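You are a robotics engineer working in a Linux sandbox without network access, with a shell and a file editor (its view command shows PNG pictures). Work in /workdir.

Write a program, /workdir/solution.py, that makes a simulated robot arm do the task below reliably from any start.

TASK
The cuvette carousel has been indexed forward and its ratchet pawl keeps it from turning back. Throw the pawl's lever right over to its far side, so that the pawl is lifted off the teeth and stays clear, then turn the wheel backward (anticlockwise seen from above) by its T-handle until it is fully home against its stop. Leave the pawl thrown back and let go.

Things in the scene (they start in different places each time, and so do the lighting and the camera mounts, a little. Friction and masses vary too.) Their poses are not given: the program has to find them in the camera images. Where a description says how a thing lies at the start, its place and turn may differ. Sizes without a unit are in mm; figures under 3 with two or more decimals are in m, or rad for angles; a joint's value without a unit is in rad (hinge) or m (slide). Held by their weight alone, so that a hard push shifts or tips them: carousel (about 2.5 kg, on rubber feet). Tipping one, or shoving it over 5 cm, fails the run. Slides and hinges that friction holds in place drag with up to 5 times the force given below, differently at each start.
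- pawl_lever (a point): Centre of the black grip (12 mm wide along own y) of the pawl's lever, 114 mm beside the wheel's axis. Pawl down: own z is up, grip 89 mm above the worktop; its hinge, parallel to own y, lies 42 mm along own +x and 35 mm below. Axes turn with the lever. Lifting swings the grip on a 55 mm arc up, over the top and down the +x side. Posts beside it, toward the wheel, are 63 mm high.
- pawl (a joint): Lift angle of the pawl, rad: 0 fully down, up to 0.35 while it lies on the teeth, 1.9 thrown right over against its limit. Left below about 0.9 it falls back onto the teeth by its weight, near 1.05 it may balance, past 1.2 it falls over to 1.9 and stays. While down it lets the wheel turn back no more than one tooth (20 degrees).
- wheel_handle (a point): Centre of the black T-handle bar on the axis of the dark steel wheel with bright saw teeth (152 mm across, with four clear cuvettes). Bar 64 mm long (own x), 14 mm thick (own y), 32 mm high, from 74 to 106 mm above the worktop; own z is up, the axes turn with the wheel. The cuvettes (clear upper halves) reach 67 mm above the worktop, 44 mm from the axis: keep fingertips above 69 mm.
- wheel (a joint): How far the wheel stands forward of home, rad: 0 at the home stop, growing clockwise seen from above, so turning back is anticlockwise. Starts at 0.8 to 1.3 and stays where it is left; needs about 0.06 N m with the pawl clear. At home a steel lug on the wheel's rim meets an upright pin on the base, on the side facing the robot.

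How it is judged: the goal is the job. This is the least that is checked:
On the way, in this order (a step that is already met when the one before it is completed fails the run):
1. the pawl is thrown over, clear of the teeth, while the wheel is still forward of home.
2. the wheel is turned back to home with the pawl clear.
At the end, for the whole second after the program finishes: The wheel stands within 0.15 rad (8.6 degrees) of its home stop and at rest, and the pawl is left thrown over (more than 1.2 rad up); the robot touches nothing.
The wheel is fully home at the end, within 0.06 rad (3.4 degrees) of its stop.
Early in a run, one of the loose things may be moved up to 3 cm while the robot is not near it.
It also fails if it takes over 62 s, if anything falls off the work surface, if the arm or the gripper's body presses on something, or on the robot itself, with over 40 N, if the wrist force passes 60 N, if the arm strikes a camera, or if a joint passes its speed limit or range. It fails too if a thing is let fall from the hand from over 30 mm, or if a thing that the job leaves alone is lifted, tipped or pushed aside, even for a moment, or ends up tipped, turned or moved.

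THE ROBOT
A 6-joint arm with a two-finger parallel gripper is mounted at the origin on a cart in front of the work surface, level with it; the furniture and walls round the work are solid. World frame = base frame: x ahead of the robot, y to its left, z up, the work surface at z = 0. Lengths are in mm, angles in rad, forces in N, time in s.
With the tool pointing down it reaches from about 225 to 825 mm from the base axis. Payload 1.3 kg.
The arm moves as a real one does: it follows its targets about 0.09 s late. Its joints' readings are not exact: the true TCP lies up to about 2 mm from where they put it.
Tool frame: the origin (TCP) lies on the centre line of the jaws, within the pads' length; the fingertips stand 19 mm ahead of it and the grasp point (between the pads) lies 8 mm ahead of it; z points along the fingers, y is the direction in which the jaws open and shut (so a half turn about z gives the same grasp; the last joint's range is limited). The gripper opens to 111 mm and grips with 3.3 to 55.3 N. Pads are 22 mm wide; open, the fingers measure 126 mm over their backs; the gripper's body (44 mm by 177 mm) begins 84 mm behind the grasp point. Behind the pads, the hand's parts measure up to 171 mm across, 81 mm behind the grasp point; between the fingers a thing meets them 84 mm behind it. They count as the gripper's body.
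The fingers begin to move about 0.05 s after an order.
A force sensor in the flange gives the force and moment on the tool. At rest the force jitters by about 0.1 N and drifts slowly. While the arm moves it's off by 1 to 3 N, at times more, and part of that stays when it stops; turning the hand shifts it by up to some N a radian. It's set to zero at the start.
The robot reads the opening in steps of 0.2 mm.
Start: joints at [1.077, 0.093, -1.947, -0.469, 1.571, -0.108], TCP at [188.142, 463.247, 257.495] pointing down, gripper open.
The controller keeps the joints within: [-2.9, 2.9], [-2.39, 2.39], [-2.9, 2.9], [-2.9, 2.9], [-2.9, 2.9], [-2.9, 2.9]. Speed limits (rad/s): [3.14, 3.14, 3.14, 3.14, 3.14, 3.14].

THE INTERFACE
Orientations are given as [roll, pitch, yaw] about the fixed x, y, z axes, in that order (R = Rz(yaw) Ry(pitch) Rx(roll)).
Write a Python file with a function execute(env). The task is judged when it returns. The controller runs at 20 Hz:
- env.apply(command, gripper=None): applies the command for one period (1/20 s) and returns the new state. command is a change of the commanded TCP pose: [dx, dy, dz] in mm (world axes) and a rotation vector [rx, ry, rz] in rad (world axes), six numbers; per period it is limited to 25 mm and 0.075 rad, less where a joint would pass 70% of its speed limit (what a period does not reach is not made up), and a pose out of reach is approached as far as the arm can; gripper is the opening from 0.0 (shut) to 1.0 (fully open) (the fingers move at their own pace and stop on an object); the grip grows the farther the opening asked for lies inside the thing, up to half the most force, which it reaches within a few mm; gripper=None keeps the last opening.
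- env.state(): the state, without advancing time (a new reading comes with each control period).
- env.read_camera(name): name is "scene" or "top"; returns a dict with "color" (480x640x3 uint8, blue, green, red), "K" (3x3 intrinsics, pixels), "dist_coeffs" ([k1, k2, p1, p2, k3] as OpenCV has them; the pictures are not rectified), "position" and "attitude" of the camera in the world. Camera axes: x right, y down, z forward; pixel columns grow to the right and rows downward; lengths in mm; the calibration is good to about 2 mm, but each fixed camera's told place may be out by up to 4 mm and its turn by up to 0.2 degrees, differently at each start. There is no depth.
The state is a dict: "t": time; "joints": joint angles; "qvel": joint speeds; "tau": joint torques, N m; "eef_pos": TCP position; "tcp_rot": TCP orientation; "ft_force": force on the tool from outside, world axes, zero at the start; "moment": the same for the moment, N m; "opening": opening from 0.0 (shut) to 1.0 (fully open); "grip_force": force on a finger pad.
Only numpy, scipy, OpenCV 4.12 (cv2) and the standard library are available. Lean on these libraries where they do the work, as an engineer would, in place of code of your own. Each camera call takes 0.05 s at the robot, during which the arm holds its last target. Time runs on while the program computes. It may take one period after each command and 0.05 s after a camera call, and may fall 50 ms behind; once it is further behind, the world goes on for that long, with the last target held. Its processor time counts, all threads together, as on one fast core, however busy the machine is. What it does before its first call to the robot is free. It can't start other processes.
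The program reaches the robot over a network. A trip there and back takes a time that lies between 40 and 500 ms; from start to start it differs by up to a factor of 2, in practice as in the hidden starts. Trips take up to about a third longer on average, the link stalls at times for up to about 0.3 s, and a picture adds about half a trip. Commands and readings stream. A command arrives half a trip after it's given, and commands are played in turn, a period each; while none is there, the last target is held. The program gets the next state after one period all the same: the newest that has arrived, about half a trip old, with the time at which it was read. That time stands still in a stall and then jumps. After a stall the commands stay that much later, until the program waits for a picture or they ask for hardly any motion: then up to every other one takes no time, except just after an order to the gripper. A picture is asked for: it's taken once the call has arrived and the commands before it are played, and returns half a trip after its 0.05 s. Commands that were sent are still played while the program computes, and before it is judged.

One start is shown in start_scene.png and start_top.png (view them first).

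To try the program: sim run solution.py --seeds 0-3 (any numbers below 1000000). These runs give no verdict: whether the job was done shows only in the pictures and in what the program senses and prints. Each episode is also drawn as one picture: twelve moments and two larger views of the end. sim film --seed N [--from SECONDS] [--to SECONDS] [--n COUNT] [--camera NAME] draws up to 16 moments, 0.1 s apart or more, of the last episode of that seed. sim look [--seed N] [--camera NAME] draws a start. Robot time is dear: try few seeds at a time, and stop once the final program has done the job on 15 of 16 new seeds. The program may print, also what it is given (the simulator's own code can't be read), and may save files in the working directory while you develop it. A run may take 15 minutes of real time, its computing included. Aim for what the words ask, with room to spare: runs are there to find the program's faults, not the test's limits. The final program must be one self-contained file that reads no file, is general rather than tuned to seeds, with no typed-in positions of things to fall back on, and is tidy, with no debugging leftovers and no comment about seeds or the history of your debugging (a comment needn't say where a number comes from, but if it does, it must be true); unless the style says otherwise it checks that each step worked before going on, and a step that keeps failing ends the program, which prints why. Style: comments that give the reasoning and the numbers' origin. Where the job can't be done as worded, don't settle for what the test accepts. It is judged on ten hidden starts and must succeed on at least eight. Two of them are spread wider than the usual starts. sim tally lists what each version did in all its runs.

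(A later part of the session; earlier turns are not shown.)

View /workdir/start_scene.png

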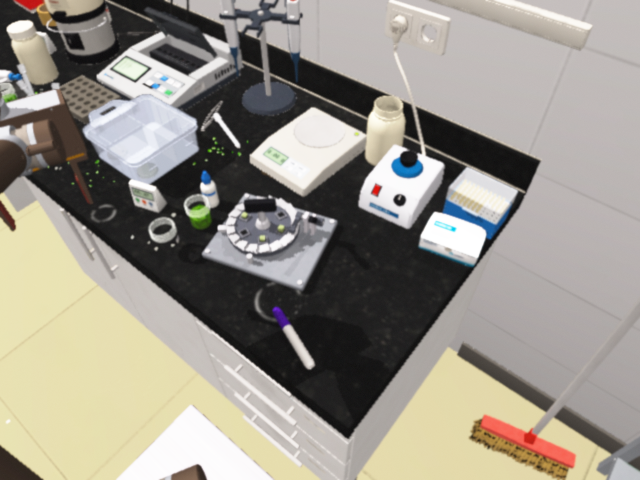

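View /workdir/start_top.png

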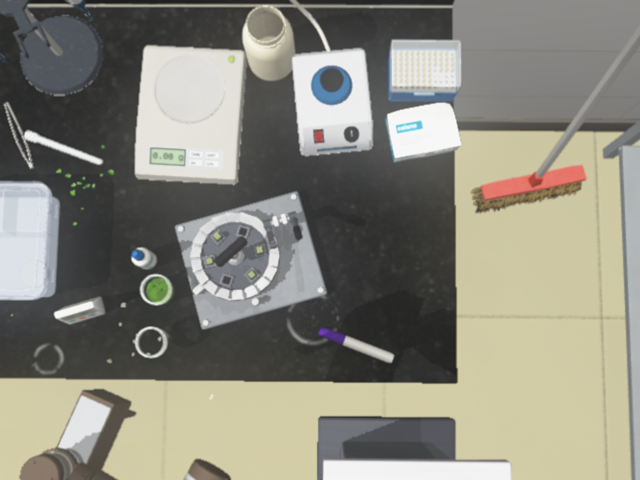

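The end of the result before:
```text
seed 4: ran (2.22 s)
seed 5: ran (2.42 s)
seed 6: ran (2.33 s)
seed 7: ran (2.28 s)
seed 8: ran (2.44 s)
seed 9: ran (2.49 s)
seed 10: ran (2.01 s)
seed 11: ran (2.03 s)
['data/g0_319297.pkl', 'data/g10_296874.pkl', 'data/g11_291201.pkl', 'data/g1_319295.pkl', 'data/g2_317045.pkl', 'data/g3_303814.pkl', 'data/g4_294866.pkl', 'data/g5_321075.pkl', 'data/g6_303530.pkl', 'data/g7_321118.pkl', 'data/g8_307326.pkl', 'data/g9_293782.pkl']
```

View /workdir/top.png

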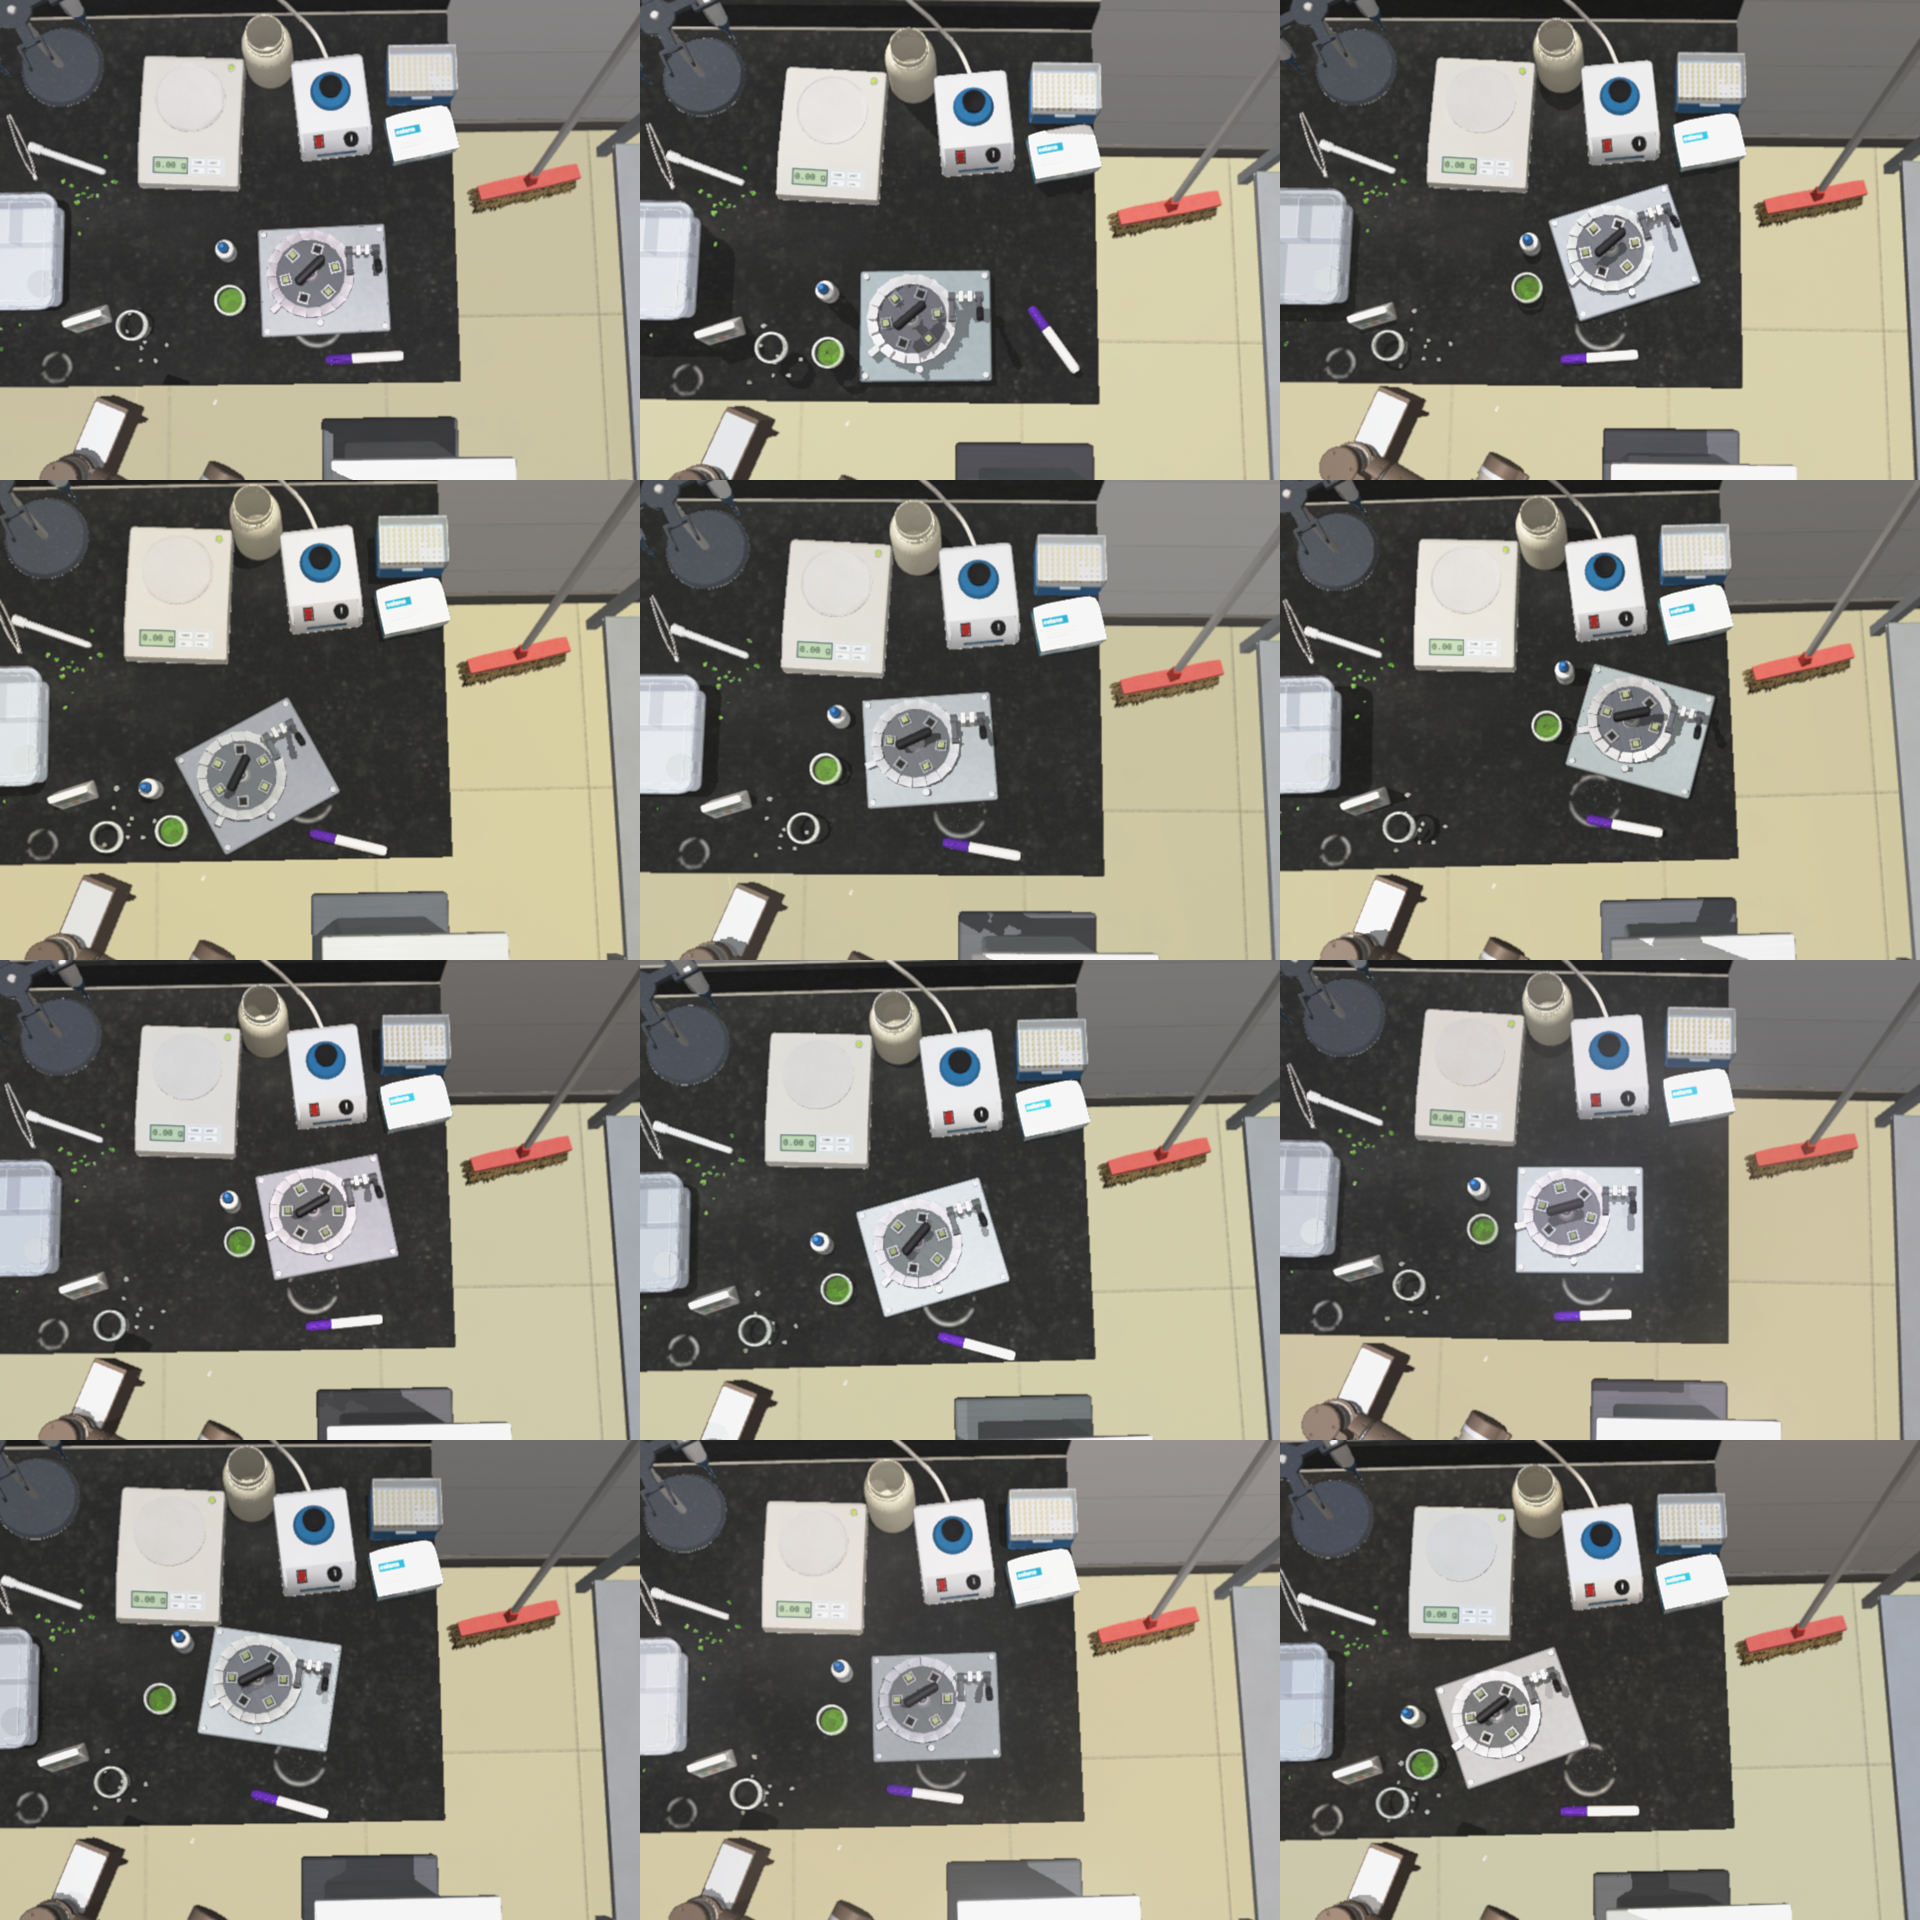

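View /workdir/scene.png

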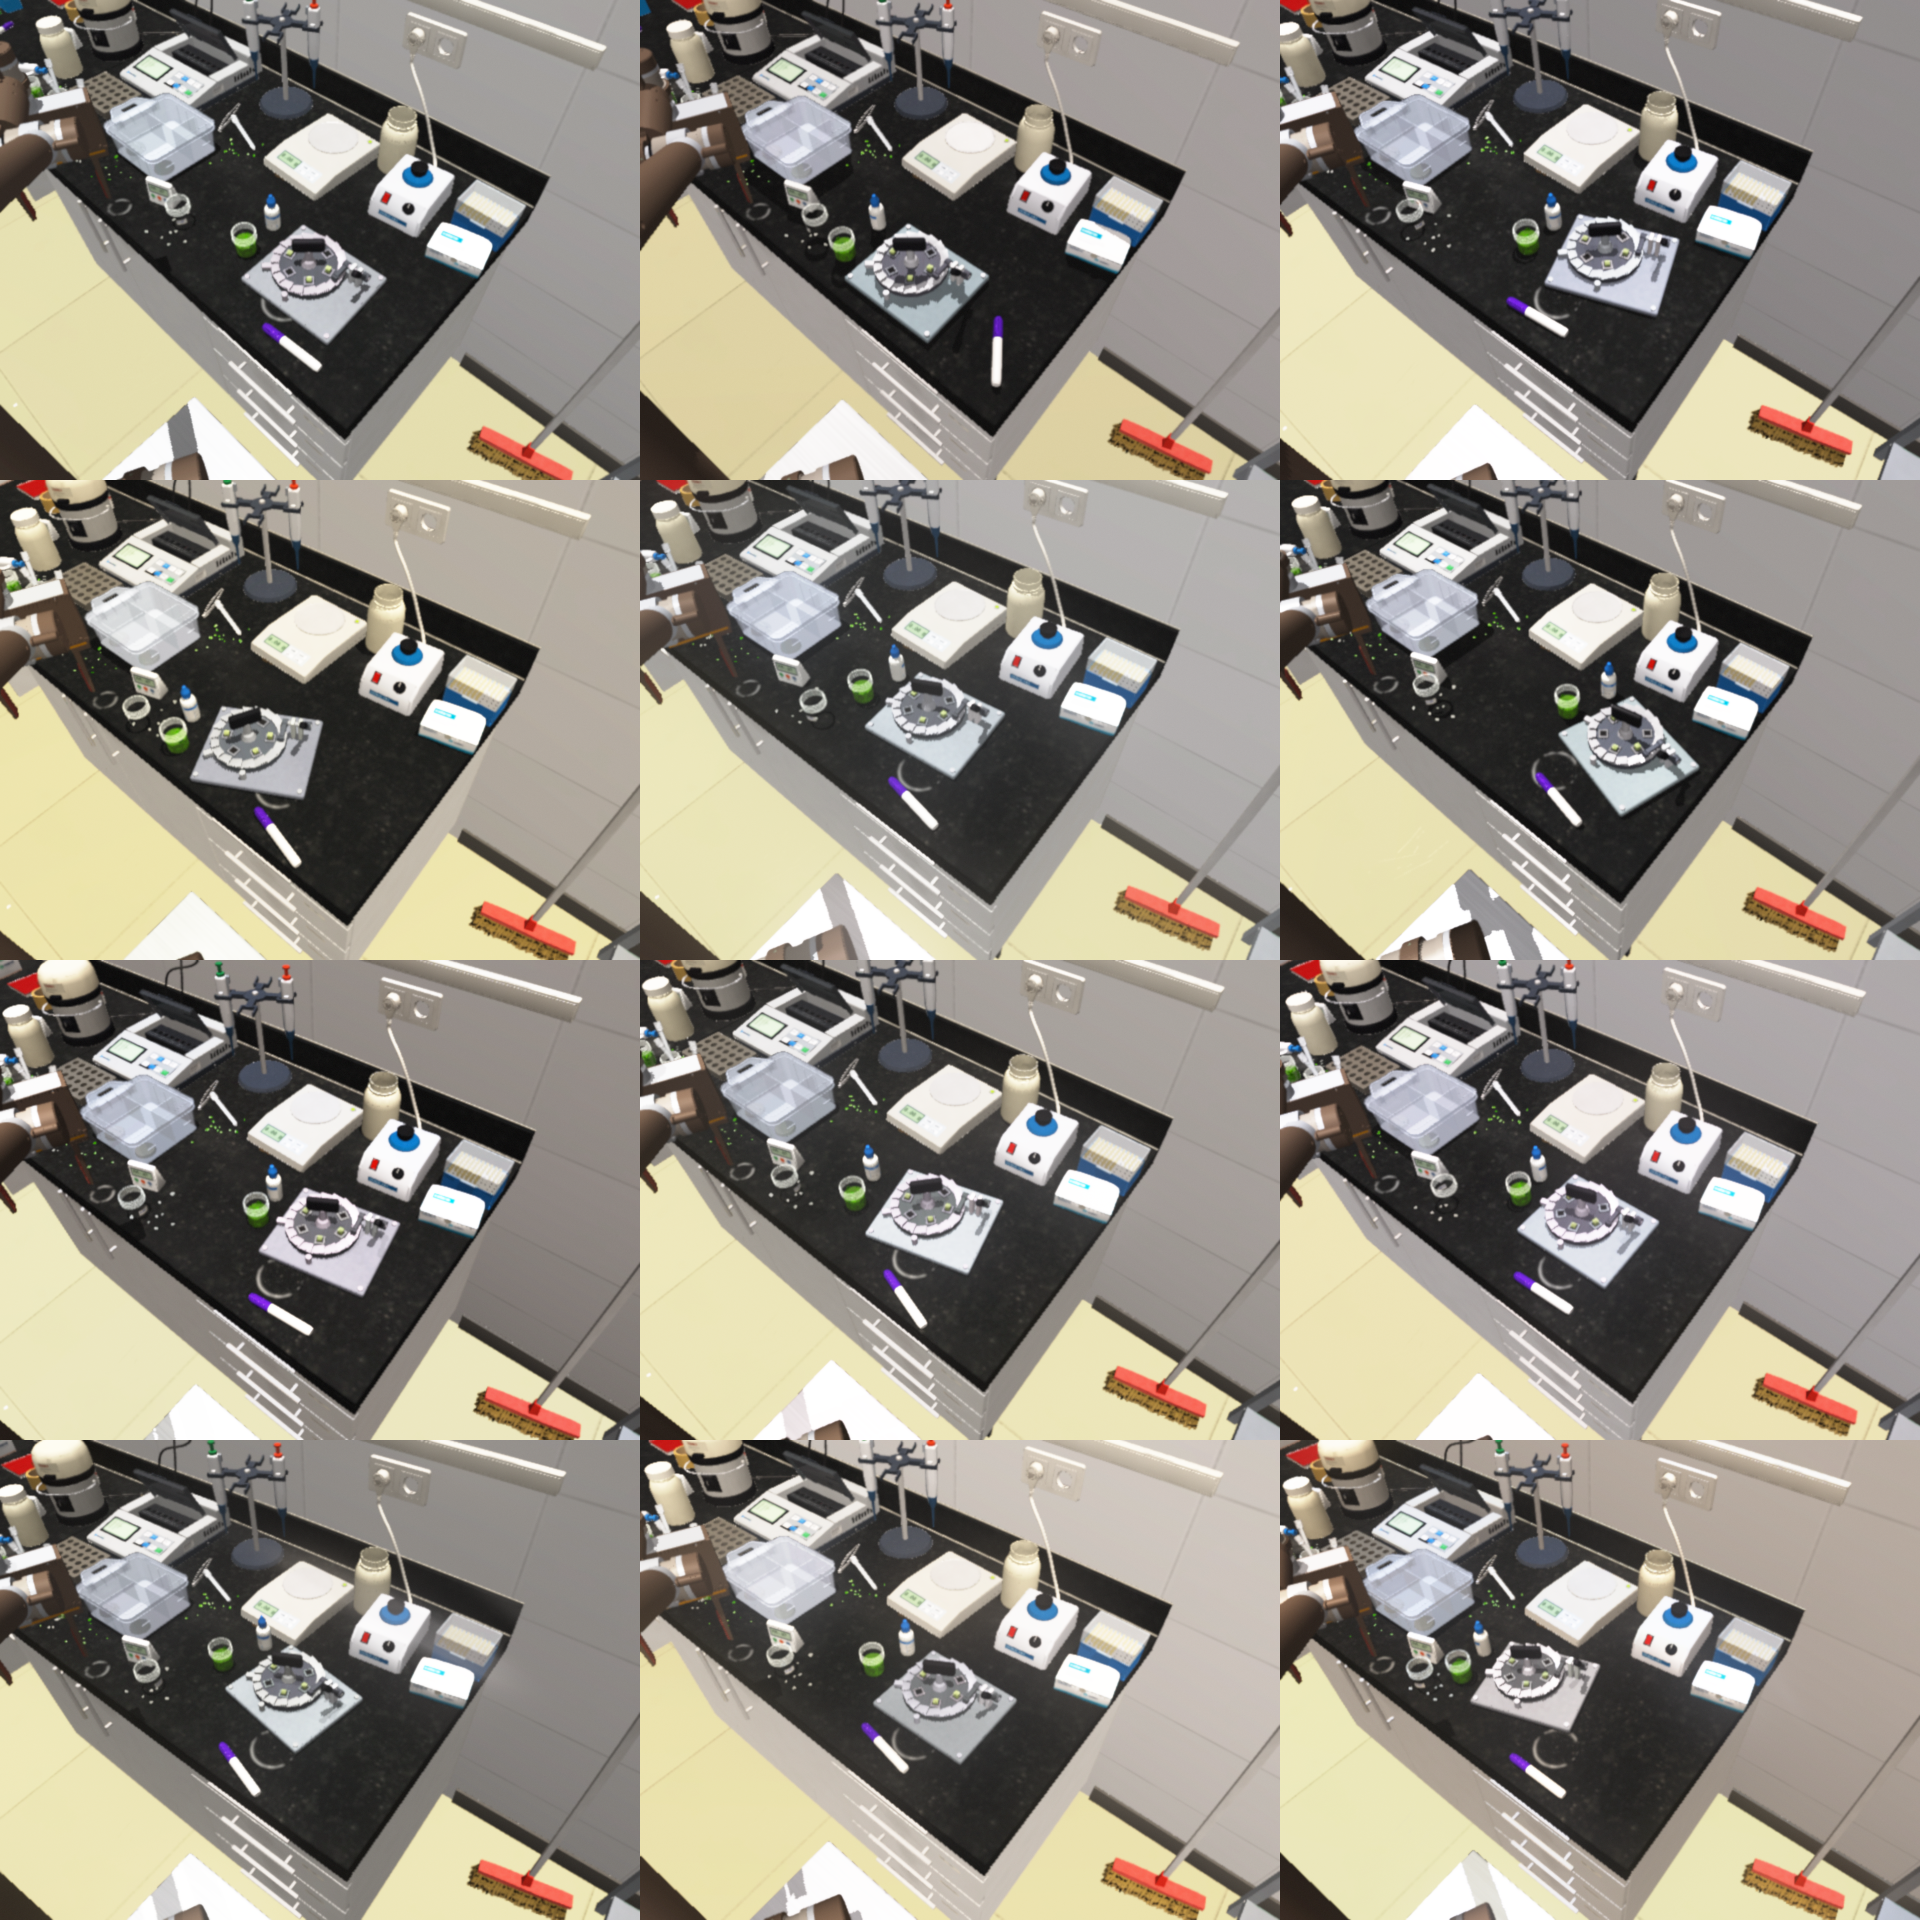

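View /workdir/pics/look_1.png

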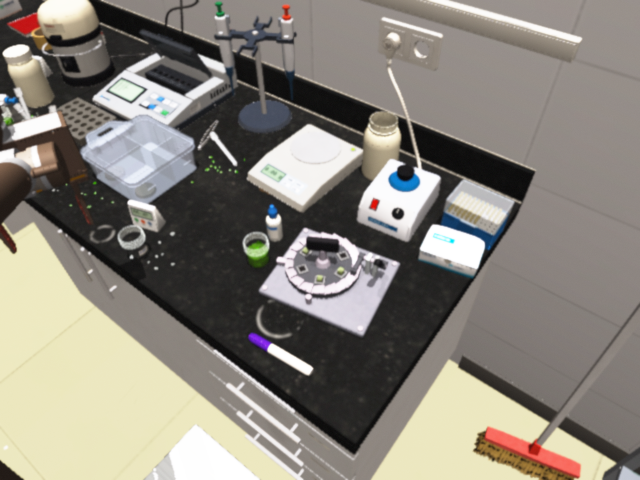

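```bash
cd /workdir; cat > dev.py <<'E'
import cv2,numpy as np,pickle,glob
from scipy.spatial.transform import Rotation as Rot
D=[pickle.load(open(f,'rb')) for f in sorted(glob.glob('data/g*.pkl'))]
def proj(c,P):
    R=Rot.from_euler('xyz',c['attitude']).as_matrix()
    q=(P-c['position'])@R; n=q[...,:2]/q[...,2:]
    n=n*(1+c['dist_coeffs'][0]*(n**2).sum(-1,keepdims=True))
    return n*c['K'][0,0]+c['K'][:2,2]
def back(c,uv,z):
    R=Rot.from_euler('xyz',c['attitude']).as_matrix()
    n=cv2.undistortPoints(np.array(uv,float).reshape(-1,1,2),c['K'],c['dist_coeffs']).reshape(-1,2)
    d=np.c_[n,np.ones(len(n))]@R.T
    return c['position']+d*((z-c['position'][2])/d[:,2:])
def ortho(c,pose,z,half=150,res=.5):
    g=np.arange(-half,half,res); X,Y=np.meshgrid(-g,-g,indexing='ij')
    ca,sa=np.cos(pose[2]),np.sin(pose[2])
    P=np.stack([pose[0]+ca*X-sa*Y,pose[1]+sa*X+ca*Y,X*0+z],-1)
    uv=proj(c,P).astype(np.float32)
    return cv2.remap(c['color'],uv[...,0],uv[...,1],cv2.INTER_CUBIC)
E
cat > m1.py <<'E'
from dev import *
poses=[]
for d in D:
    c=d['top'];g=cv2.cvtColor(c['color'],cv2.COLOR_BGR2GRAY)
    m=(g>85).astype(np.uint8)
    cs,_=cv2.findContours(m,cv2.RETR_LIST,cv2.CHAIN_APPROX_NONE)
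    for k in cs:
        if not 12000<cv2.contourArea(k)<16000: continue
        P=back(c,k[:,0],12)[:,:2].astype(np.float32)
        r=cv2.minAreaRect(P)
        if r[0][0]>620: continue
        a=(r[2]+45)%90-45
        print(np.round(r[0],1),np.round(sorted(r[1]),1),round(a,1)); poses.append([*r[0],np.radians(a)])
pickle.dump(poses,open('poses.pkl','wb'))
print(len(poses))
out=[]
for z in (12,45,100):
  out.append(np.hstack([np.mean([ortho(d[n],p,z) for d,p in zip(D,poses)],0) for n in('top','scene')]))
cv2.imwrite('z.png',np.vstack(out))
E
python3 m1.py
```

View /workdir/z.png

```text
[450.7 163.9] [213.5 226.6] 2.1
[406.9 229.7] [191.  226.1] 1.2
[524.2 142.3] [191.6 227. ] 18.1
[414.  265.5] [216.  225.7] 27.8
[499.7 235.2] [192.2 227.8] 4.3
[492.8 103.2] [226.6 238.8] -17.2
[512.1 154. ] [197.9 226.5] 10.0
[455.3 201.9] [226.6 238.4] 14.5
[495.2 196.8] [192.  229.9] 1.3
[ 422.5 -370.2] [ 87.6 623.7] -4.0
[490.6 190.8] [192.3 226.6] 0.5
[480.3 305.4] [206.7 247.9] 18.0
12
[ WARN:0@1.858] global loadsave.cpp:1063 imwrite_ Unsupported depth image for selected encoder is fallbacked to CV_8U.
```

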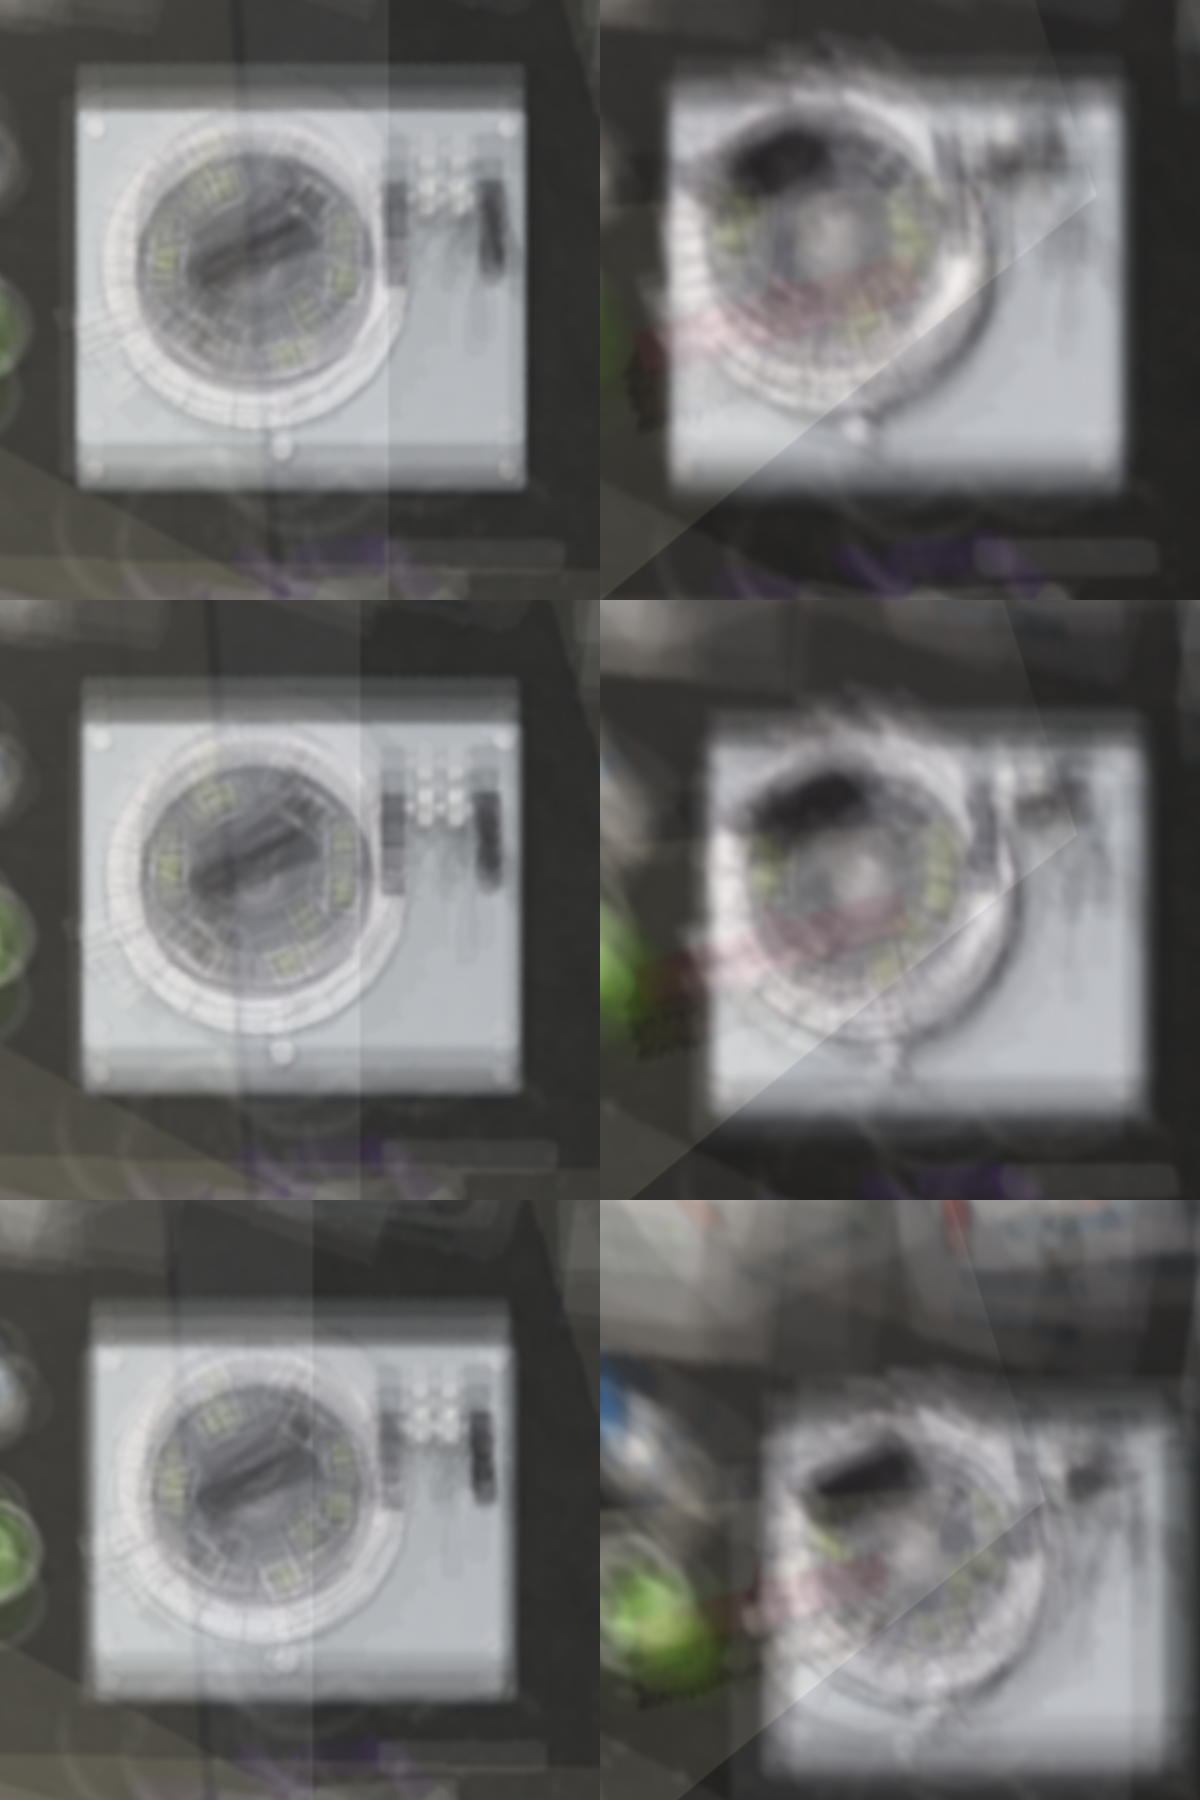

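```bash
cd /workdir; cat > m2.py <<'E'
from dev import *
from scipy.optimize import least_squares
from scipy.ndimage import map_coordinates
import time
def gray(c): return cv2.cvtColor(c['color'],cv2.COLOR_BGR2GRAY).astype(np.float32)
def W(pose,P):
    ca,sa=np.cos(pose[2]),np.sin(pose[2]);P=np.asarray(P,float)
    return np.stack([pose[0]+ca*P[...,0]-sa*P[...,1],pose[1]+sa*P[...,0]+ca*P[...,1],P[...,2]],-1)
def coarse(c):
    res=4;xs=np.arange(150,900,res);ys=np.arange(-300,650,res)
    X,Y=np.meshgrid(xs,ys,indexing='ij');uv=proj(c,np.stack([X,Y,X*0+15],-1)).astype(np.float32)
    im=cv2.remap(cv2.GaussianBlur(gray(c),(0,0),1),uv[...,0],uv[...,1],cv2.INTER_LINEAR)
    g=np.arange(-41,42)*res;U,V=np.meshgrid(g,g,indexing='ij');best=[]
    for a in np.radians(np.arange(-90,91,4)):
        x=np.cos(a)*U+np.sin(a)*V;y=-np.sin(a)*U+np.cos(a)*V
        t=np.where((abs(x)<95)&(abs(y)<112),180,40).astype(np.float32)
        r=np.hypot(x,y-22);t[r<76]=215;t[r<58]=110;t[r<15]=60
        s=cv2.matchTemplate(im,t,cv2.TM_CCOEFF_NORMED,mask=((abs(x)<110)&(abs(y)<127)).astype(np.float32))
        s[~np.isfinite(s)]=0
        i,j=np.unravel_index(s.argmax(),s.shape);best.append((s[i,j],xs[i+41],ys[j+41],a))
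    return max(best)
def rect(hx,hy,z):
    s=np.linspace(-.92,.92,30);P=[];N=[]
    for sg in(1,-1):
        P+=[[sg*hx,t*hy,z] for t in s];N+=[[sg,0,0]]*30
        P+=[[t*hx,sg*hy,z] for t in s];N+=[[0,sg,0]]*30
    return np.array(P),np.array(N,float)
def edges(c,g,Pw,Qw,R):
    u=proj(c,Pw);n=proj(c,Qw)-u
    s=np.arange(-R,R+.01,.25);q=u[:,None]+s[None,:,None]*n[:,None]
    pr=map_coordinates(g,[q[...,1],q[...,0]],order=3)
    d=pr[:,:-8]-pr[:,8:];k=d.argmax(1)
    return s[4:-4][k],d.max(1)
if __name__=='__main__':
  poses=[]
  for d in D:
    c=d['top'];t=time.time();b=coarse(c);t=time.time()-t;pose=np.array(b[1:]);g=gray(c);hx,hy=95,112
    for R in(10,5,4):
        P,N=rect(hx,hy,15);o,w=edges(c,g,W(pose,P),W(pose,P+N),R)
        E=W(pose,P+N*o[:,None])
        def f(p):
            P,N=rect(p[3],p[4],15);return ((W(p,P)-E)*(W(p,P+N)-W(p,P))).sum(1)[w>20]
        r=least_squares(f,[*pose,hx,hy],loss='cauchy',f_scale=.5);pose=r.x[:3];hx,hy=r.x[3:]
    print(np.round(b,2),round(t,2),r.x.round(2),np.median(abs(r.fun)).round(2));poses.append(pose)
  pickle.dump(poses,open('poses.pkl','wb'))
  out=[]
  for z in (15,45,100):
    out.append(np.hstack([np.mean([ortho(d[n],p,z) for d,p in zip(D,poses)],0) for n in('top','scene')]))
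  cv2.imwrite('z.png',np.vstack(out).astype(np.uint8))
E
python3 m2.py
```

View /workdir/z.png

```text
[8.50e-01 4.62e+02 1.64e+02 3.00e-02] 0.22 [4.6142e+02 1.6434e+02 4.0000e-02 9.4510e+01 1.1197e+02] 0.25
[8.00e-01 4.06e+02 2.28e+02 3.00e-02] 0.21 [4.0620e+02 2.2926e+02 2.0000e-02 9.4670e+01 1.1211e+02] 0.24
[8.20e-01 5.26e+02 1.44e+02 3.10e-01] 0.22 [5.2362e+02 1.4211e+02 3.2000e-01 9.4630e+01 1.1201e+02] 0.01
[  0.82 426.   272.     0.45] 0.22 [425.02 271.22   0.49  94.65 112.09] 0.01
[8.10e-01 5.02e+02 2.36e+02 1.00e-01] 0.22 [4.9929e+02 2.3446e+02 7.0000e-02 9.4850e+01 1.1229e+02] 0.24
[ 8.10e-01  5.14e+02  9.60e+01 -3.10e-01] 0.22 [ 5.1468e+02  9.6330e+01 -3.0000e-01  9.4930e+01  1.1234e+02] 0.22
[8.30e-01 5.14e+02 1.56e+02 1.70e-01] 0.22 [5.1479e+02 1.5437e+02 1.7000e-01 9.4240e+01 1.1163e+02] 0.24
[8.60e-01 4.78e+02 2.08e+02 2.40e-01] 0.21 [4.7771e+02 2.0768e+02 2.5000e-01 9.4370e+01 1.1176e+02] 0.02
[8.30e-01 4.94e+02 1.96e+02 3.00e-02] 0.22 [4.9501e+02 1.9562e+02 2.0000e-02 9.4620e+01 1.1199e+02] 0.02
[ 8.30e-01  5.14e+02  2.32e+02 -1.70e-01] 0.22 [ 5.1435e+02  2.3062e+02 -1.6000e-01  9.4620e+01  1.1204e+02] 0.24
[8.20e-01 4.90e+02 1.92e+02 3.00e-02] 0.22 [4.9029e+02 1.9084e+02 1.0000e-02 9.4560e+01 1.1183e+02] 0.24
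[8.30e-01 4.86e+02 3.16e+02 3.10e-01] 0.22 [4.8445e+02 3.1500e+02 3.2000e-01 9.4570e+01 1.1209e+02] 0.03
```

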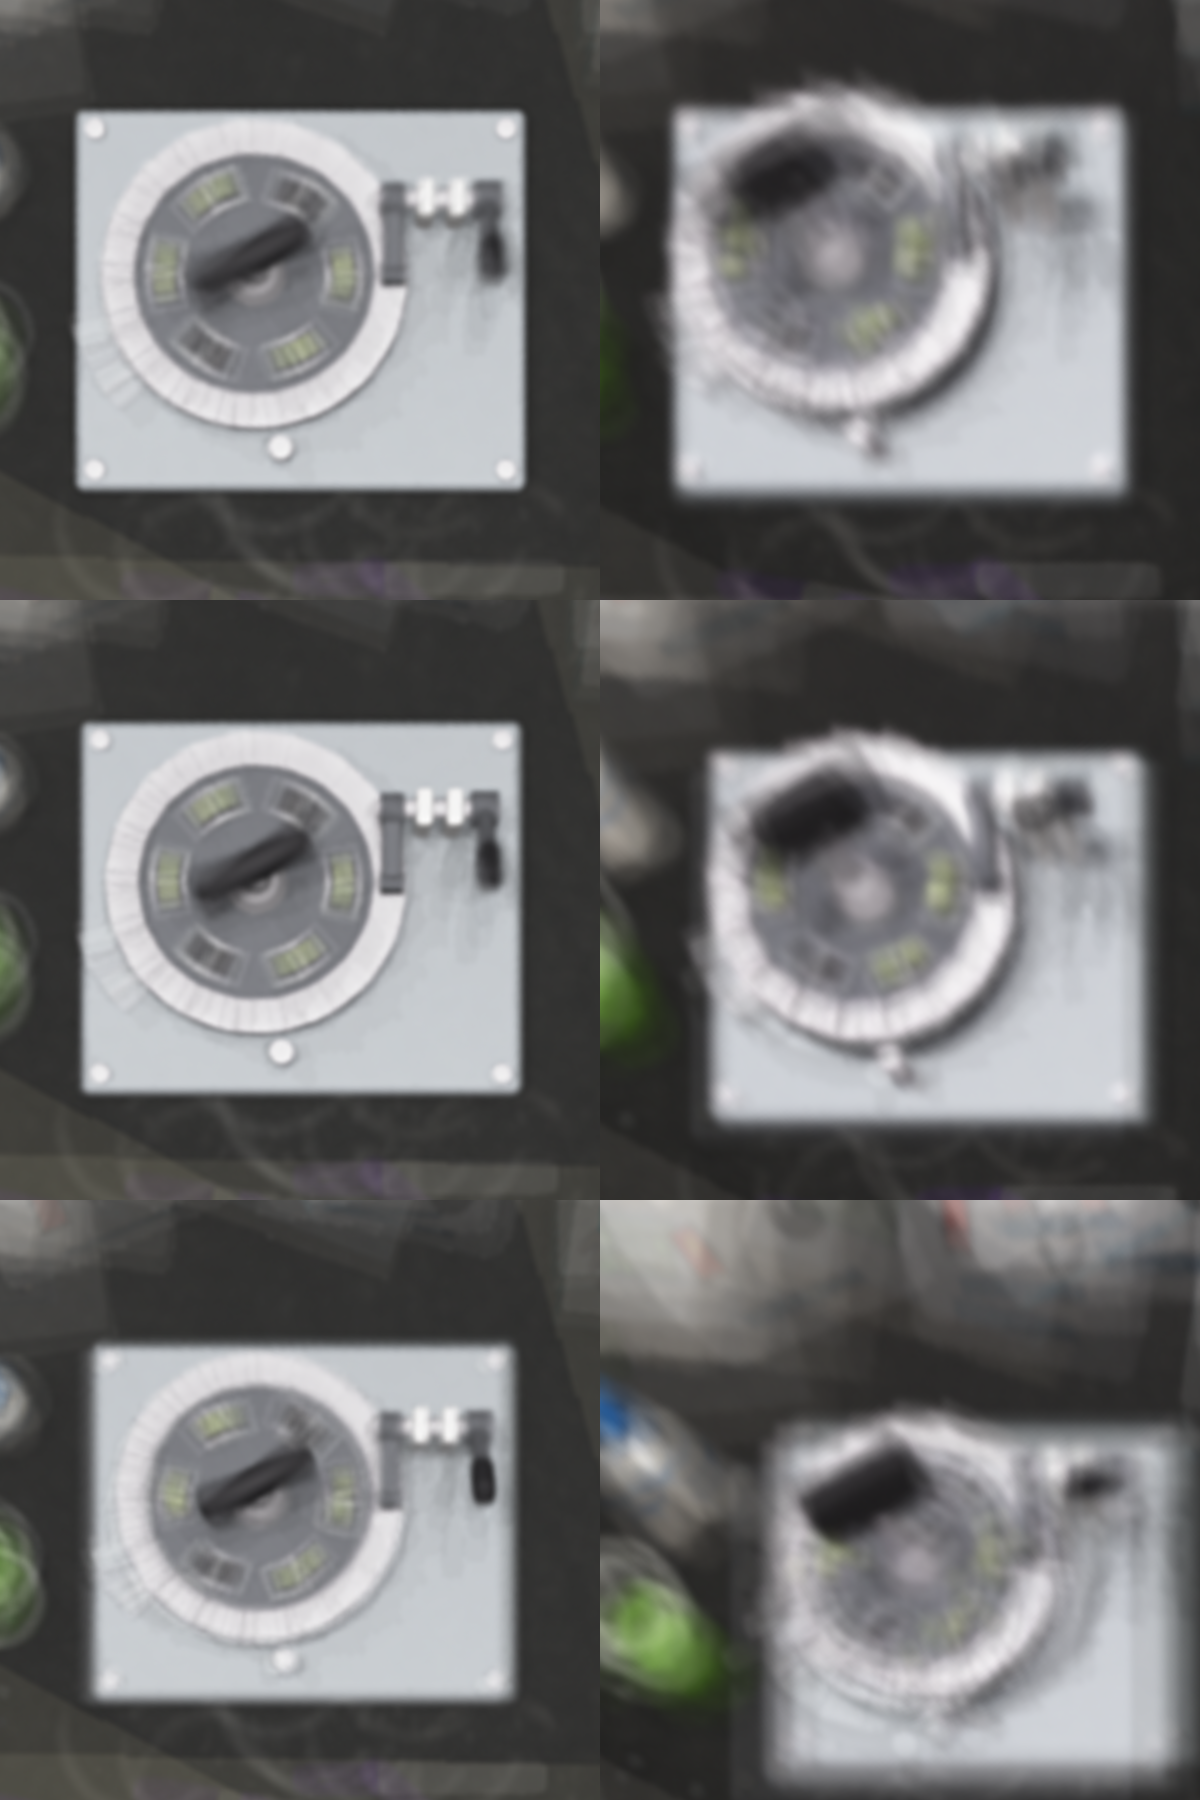

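```bash
cd /workdir; cat > m3.py <<'E'
from m2 import *
np.set_printoptions(suppress=True,precision=2,linewidth=150)
poses=pickle.load(open('poses.pkl','rb'));sp=[]
for d,p0 in zip(D,poses):
    c=d['scene'];pose=p0.copy();g=gray(c);hx,hy=95,112
    for R in(12,6,5):
        P,N=rect(hx,hy,15);o,w=edges(c,g,W(pose,P),W(pose,P+N),R)
        E=W(pose,P+N*o[:,None])
        def f(p):
            P,N=rect(p[3],p[4],15);return ((W(p,P)-E)*(W(p,P+N)-W(p,P))).sum(1)[w>20]
        r=least_squares(f,[*pose,hx,hy],loss='cauchy',f_scale=.5);pose=r.x[:3];hx,hy=r.x[3:]
    print((pose-p0)*[1,1,57.3],r.x[3:],np.median(abs(r.fun)).round(2));sp.append(pose)
pickle.dump(sp,open('sposes.pkl','wb'))
# side view on the lever's plane
def plane(c,pose,y):
    X,Z=np.meshgrid(np.arange(-30,90,.25),np.arange(120,0,-.25));uv=proj(c,W(pose,np.stack([X,X*0+y,Z],-1))).astype(np.float32)
    return cv2.remap(c['color'],uv[...,0],uv[...,1],cv2.INTER_CUBIC)
def pl2(c,pose,z):
    X,Y=np.meshgrid(np.arange(-30,90,.25),np.arange(0,-120,-.25));uv=proj(c,W(pose,np.stack([X,Y,X*0+z],-1))).astype(np.float32)
    return cv2.remap(c['color'],uv[...,0],uv[...,1],cv2.INTER_CUBIC)
cv2.imwrite('z.png',np.vstack([np.hstack([plane(D[i]['scene'],sp[i],-92) for i in (1,5,8,9)]),np.hstack([pl2(D[i]['top'],poses[i],92) for i in (1,5,8,9)]),
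 np.hstack([np.mean([pl2(d['top'],p,z) for d,p in zip(D,poses)],0) for z in (54,63)]+[np.mean([ortho(d['scene'],p,z,120) for d,p in zip(D,sp)],0) for z in (15,40)])]).astype(np.uint8))
E
python3 m3.py
```

View /workdir/z.png

```text
[-0.69  2.43  0.07] [ 95.49 112.27] 0.24
[-0.57  0.09  0.16] [ 95.9 111.6] 0.29
[-5.7   1.75  0.07] [ 95.26 112.48] 0.02
[ 2.35 -6.54  0.04] [ 97.14 112.32] 0.19
[-4.01  0.27  0.02] [ 95.58 113.15] 0.27
[-6.27  2.84  0.02] [ 95.14 112.08] 0.23
[ 2.52 -0.06  0.26] [ 95.02 112.21] 0.04
[ 1.55 -0.6   0.35] [ 95.38 112.48] 0.22
[1.26 2.99 0.04] [ 95.45 112.81] 0.25
[-4.5  -1.14 -0.17] [ 94.76 112.42] 0.25
[ 0.83  0.67 -0.01] [ 96.58 113.56] 0.26
[4.65 0.9  0.13] [ 95.74 112.24] 0.26
```

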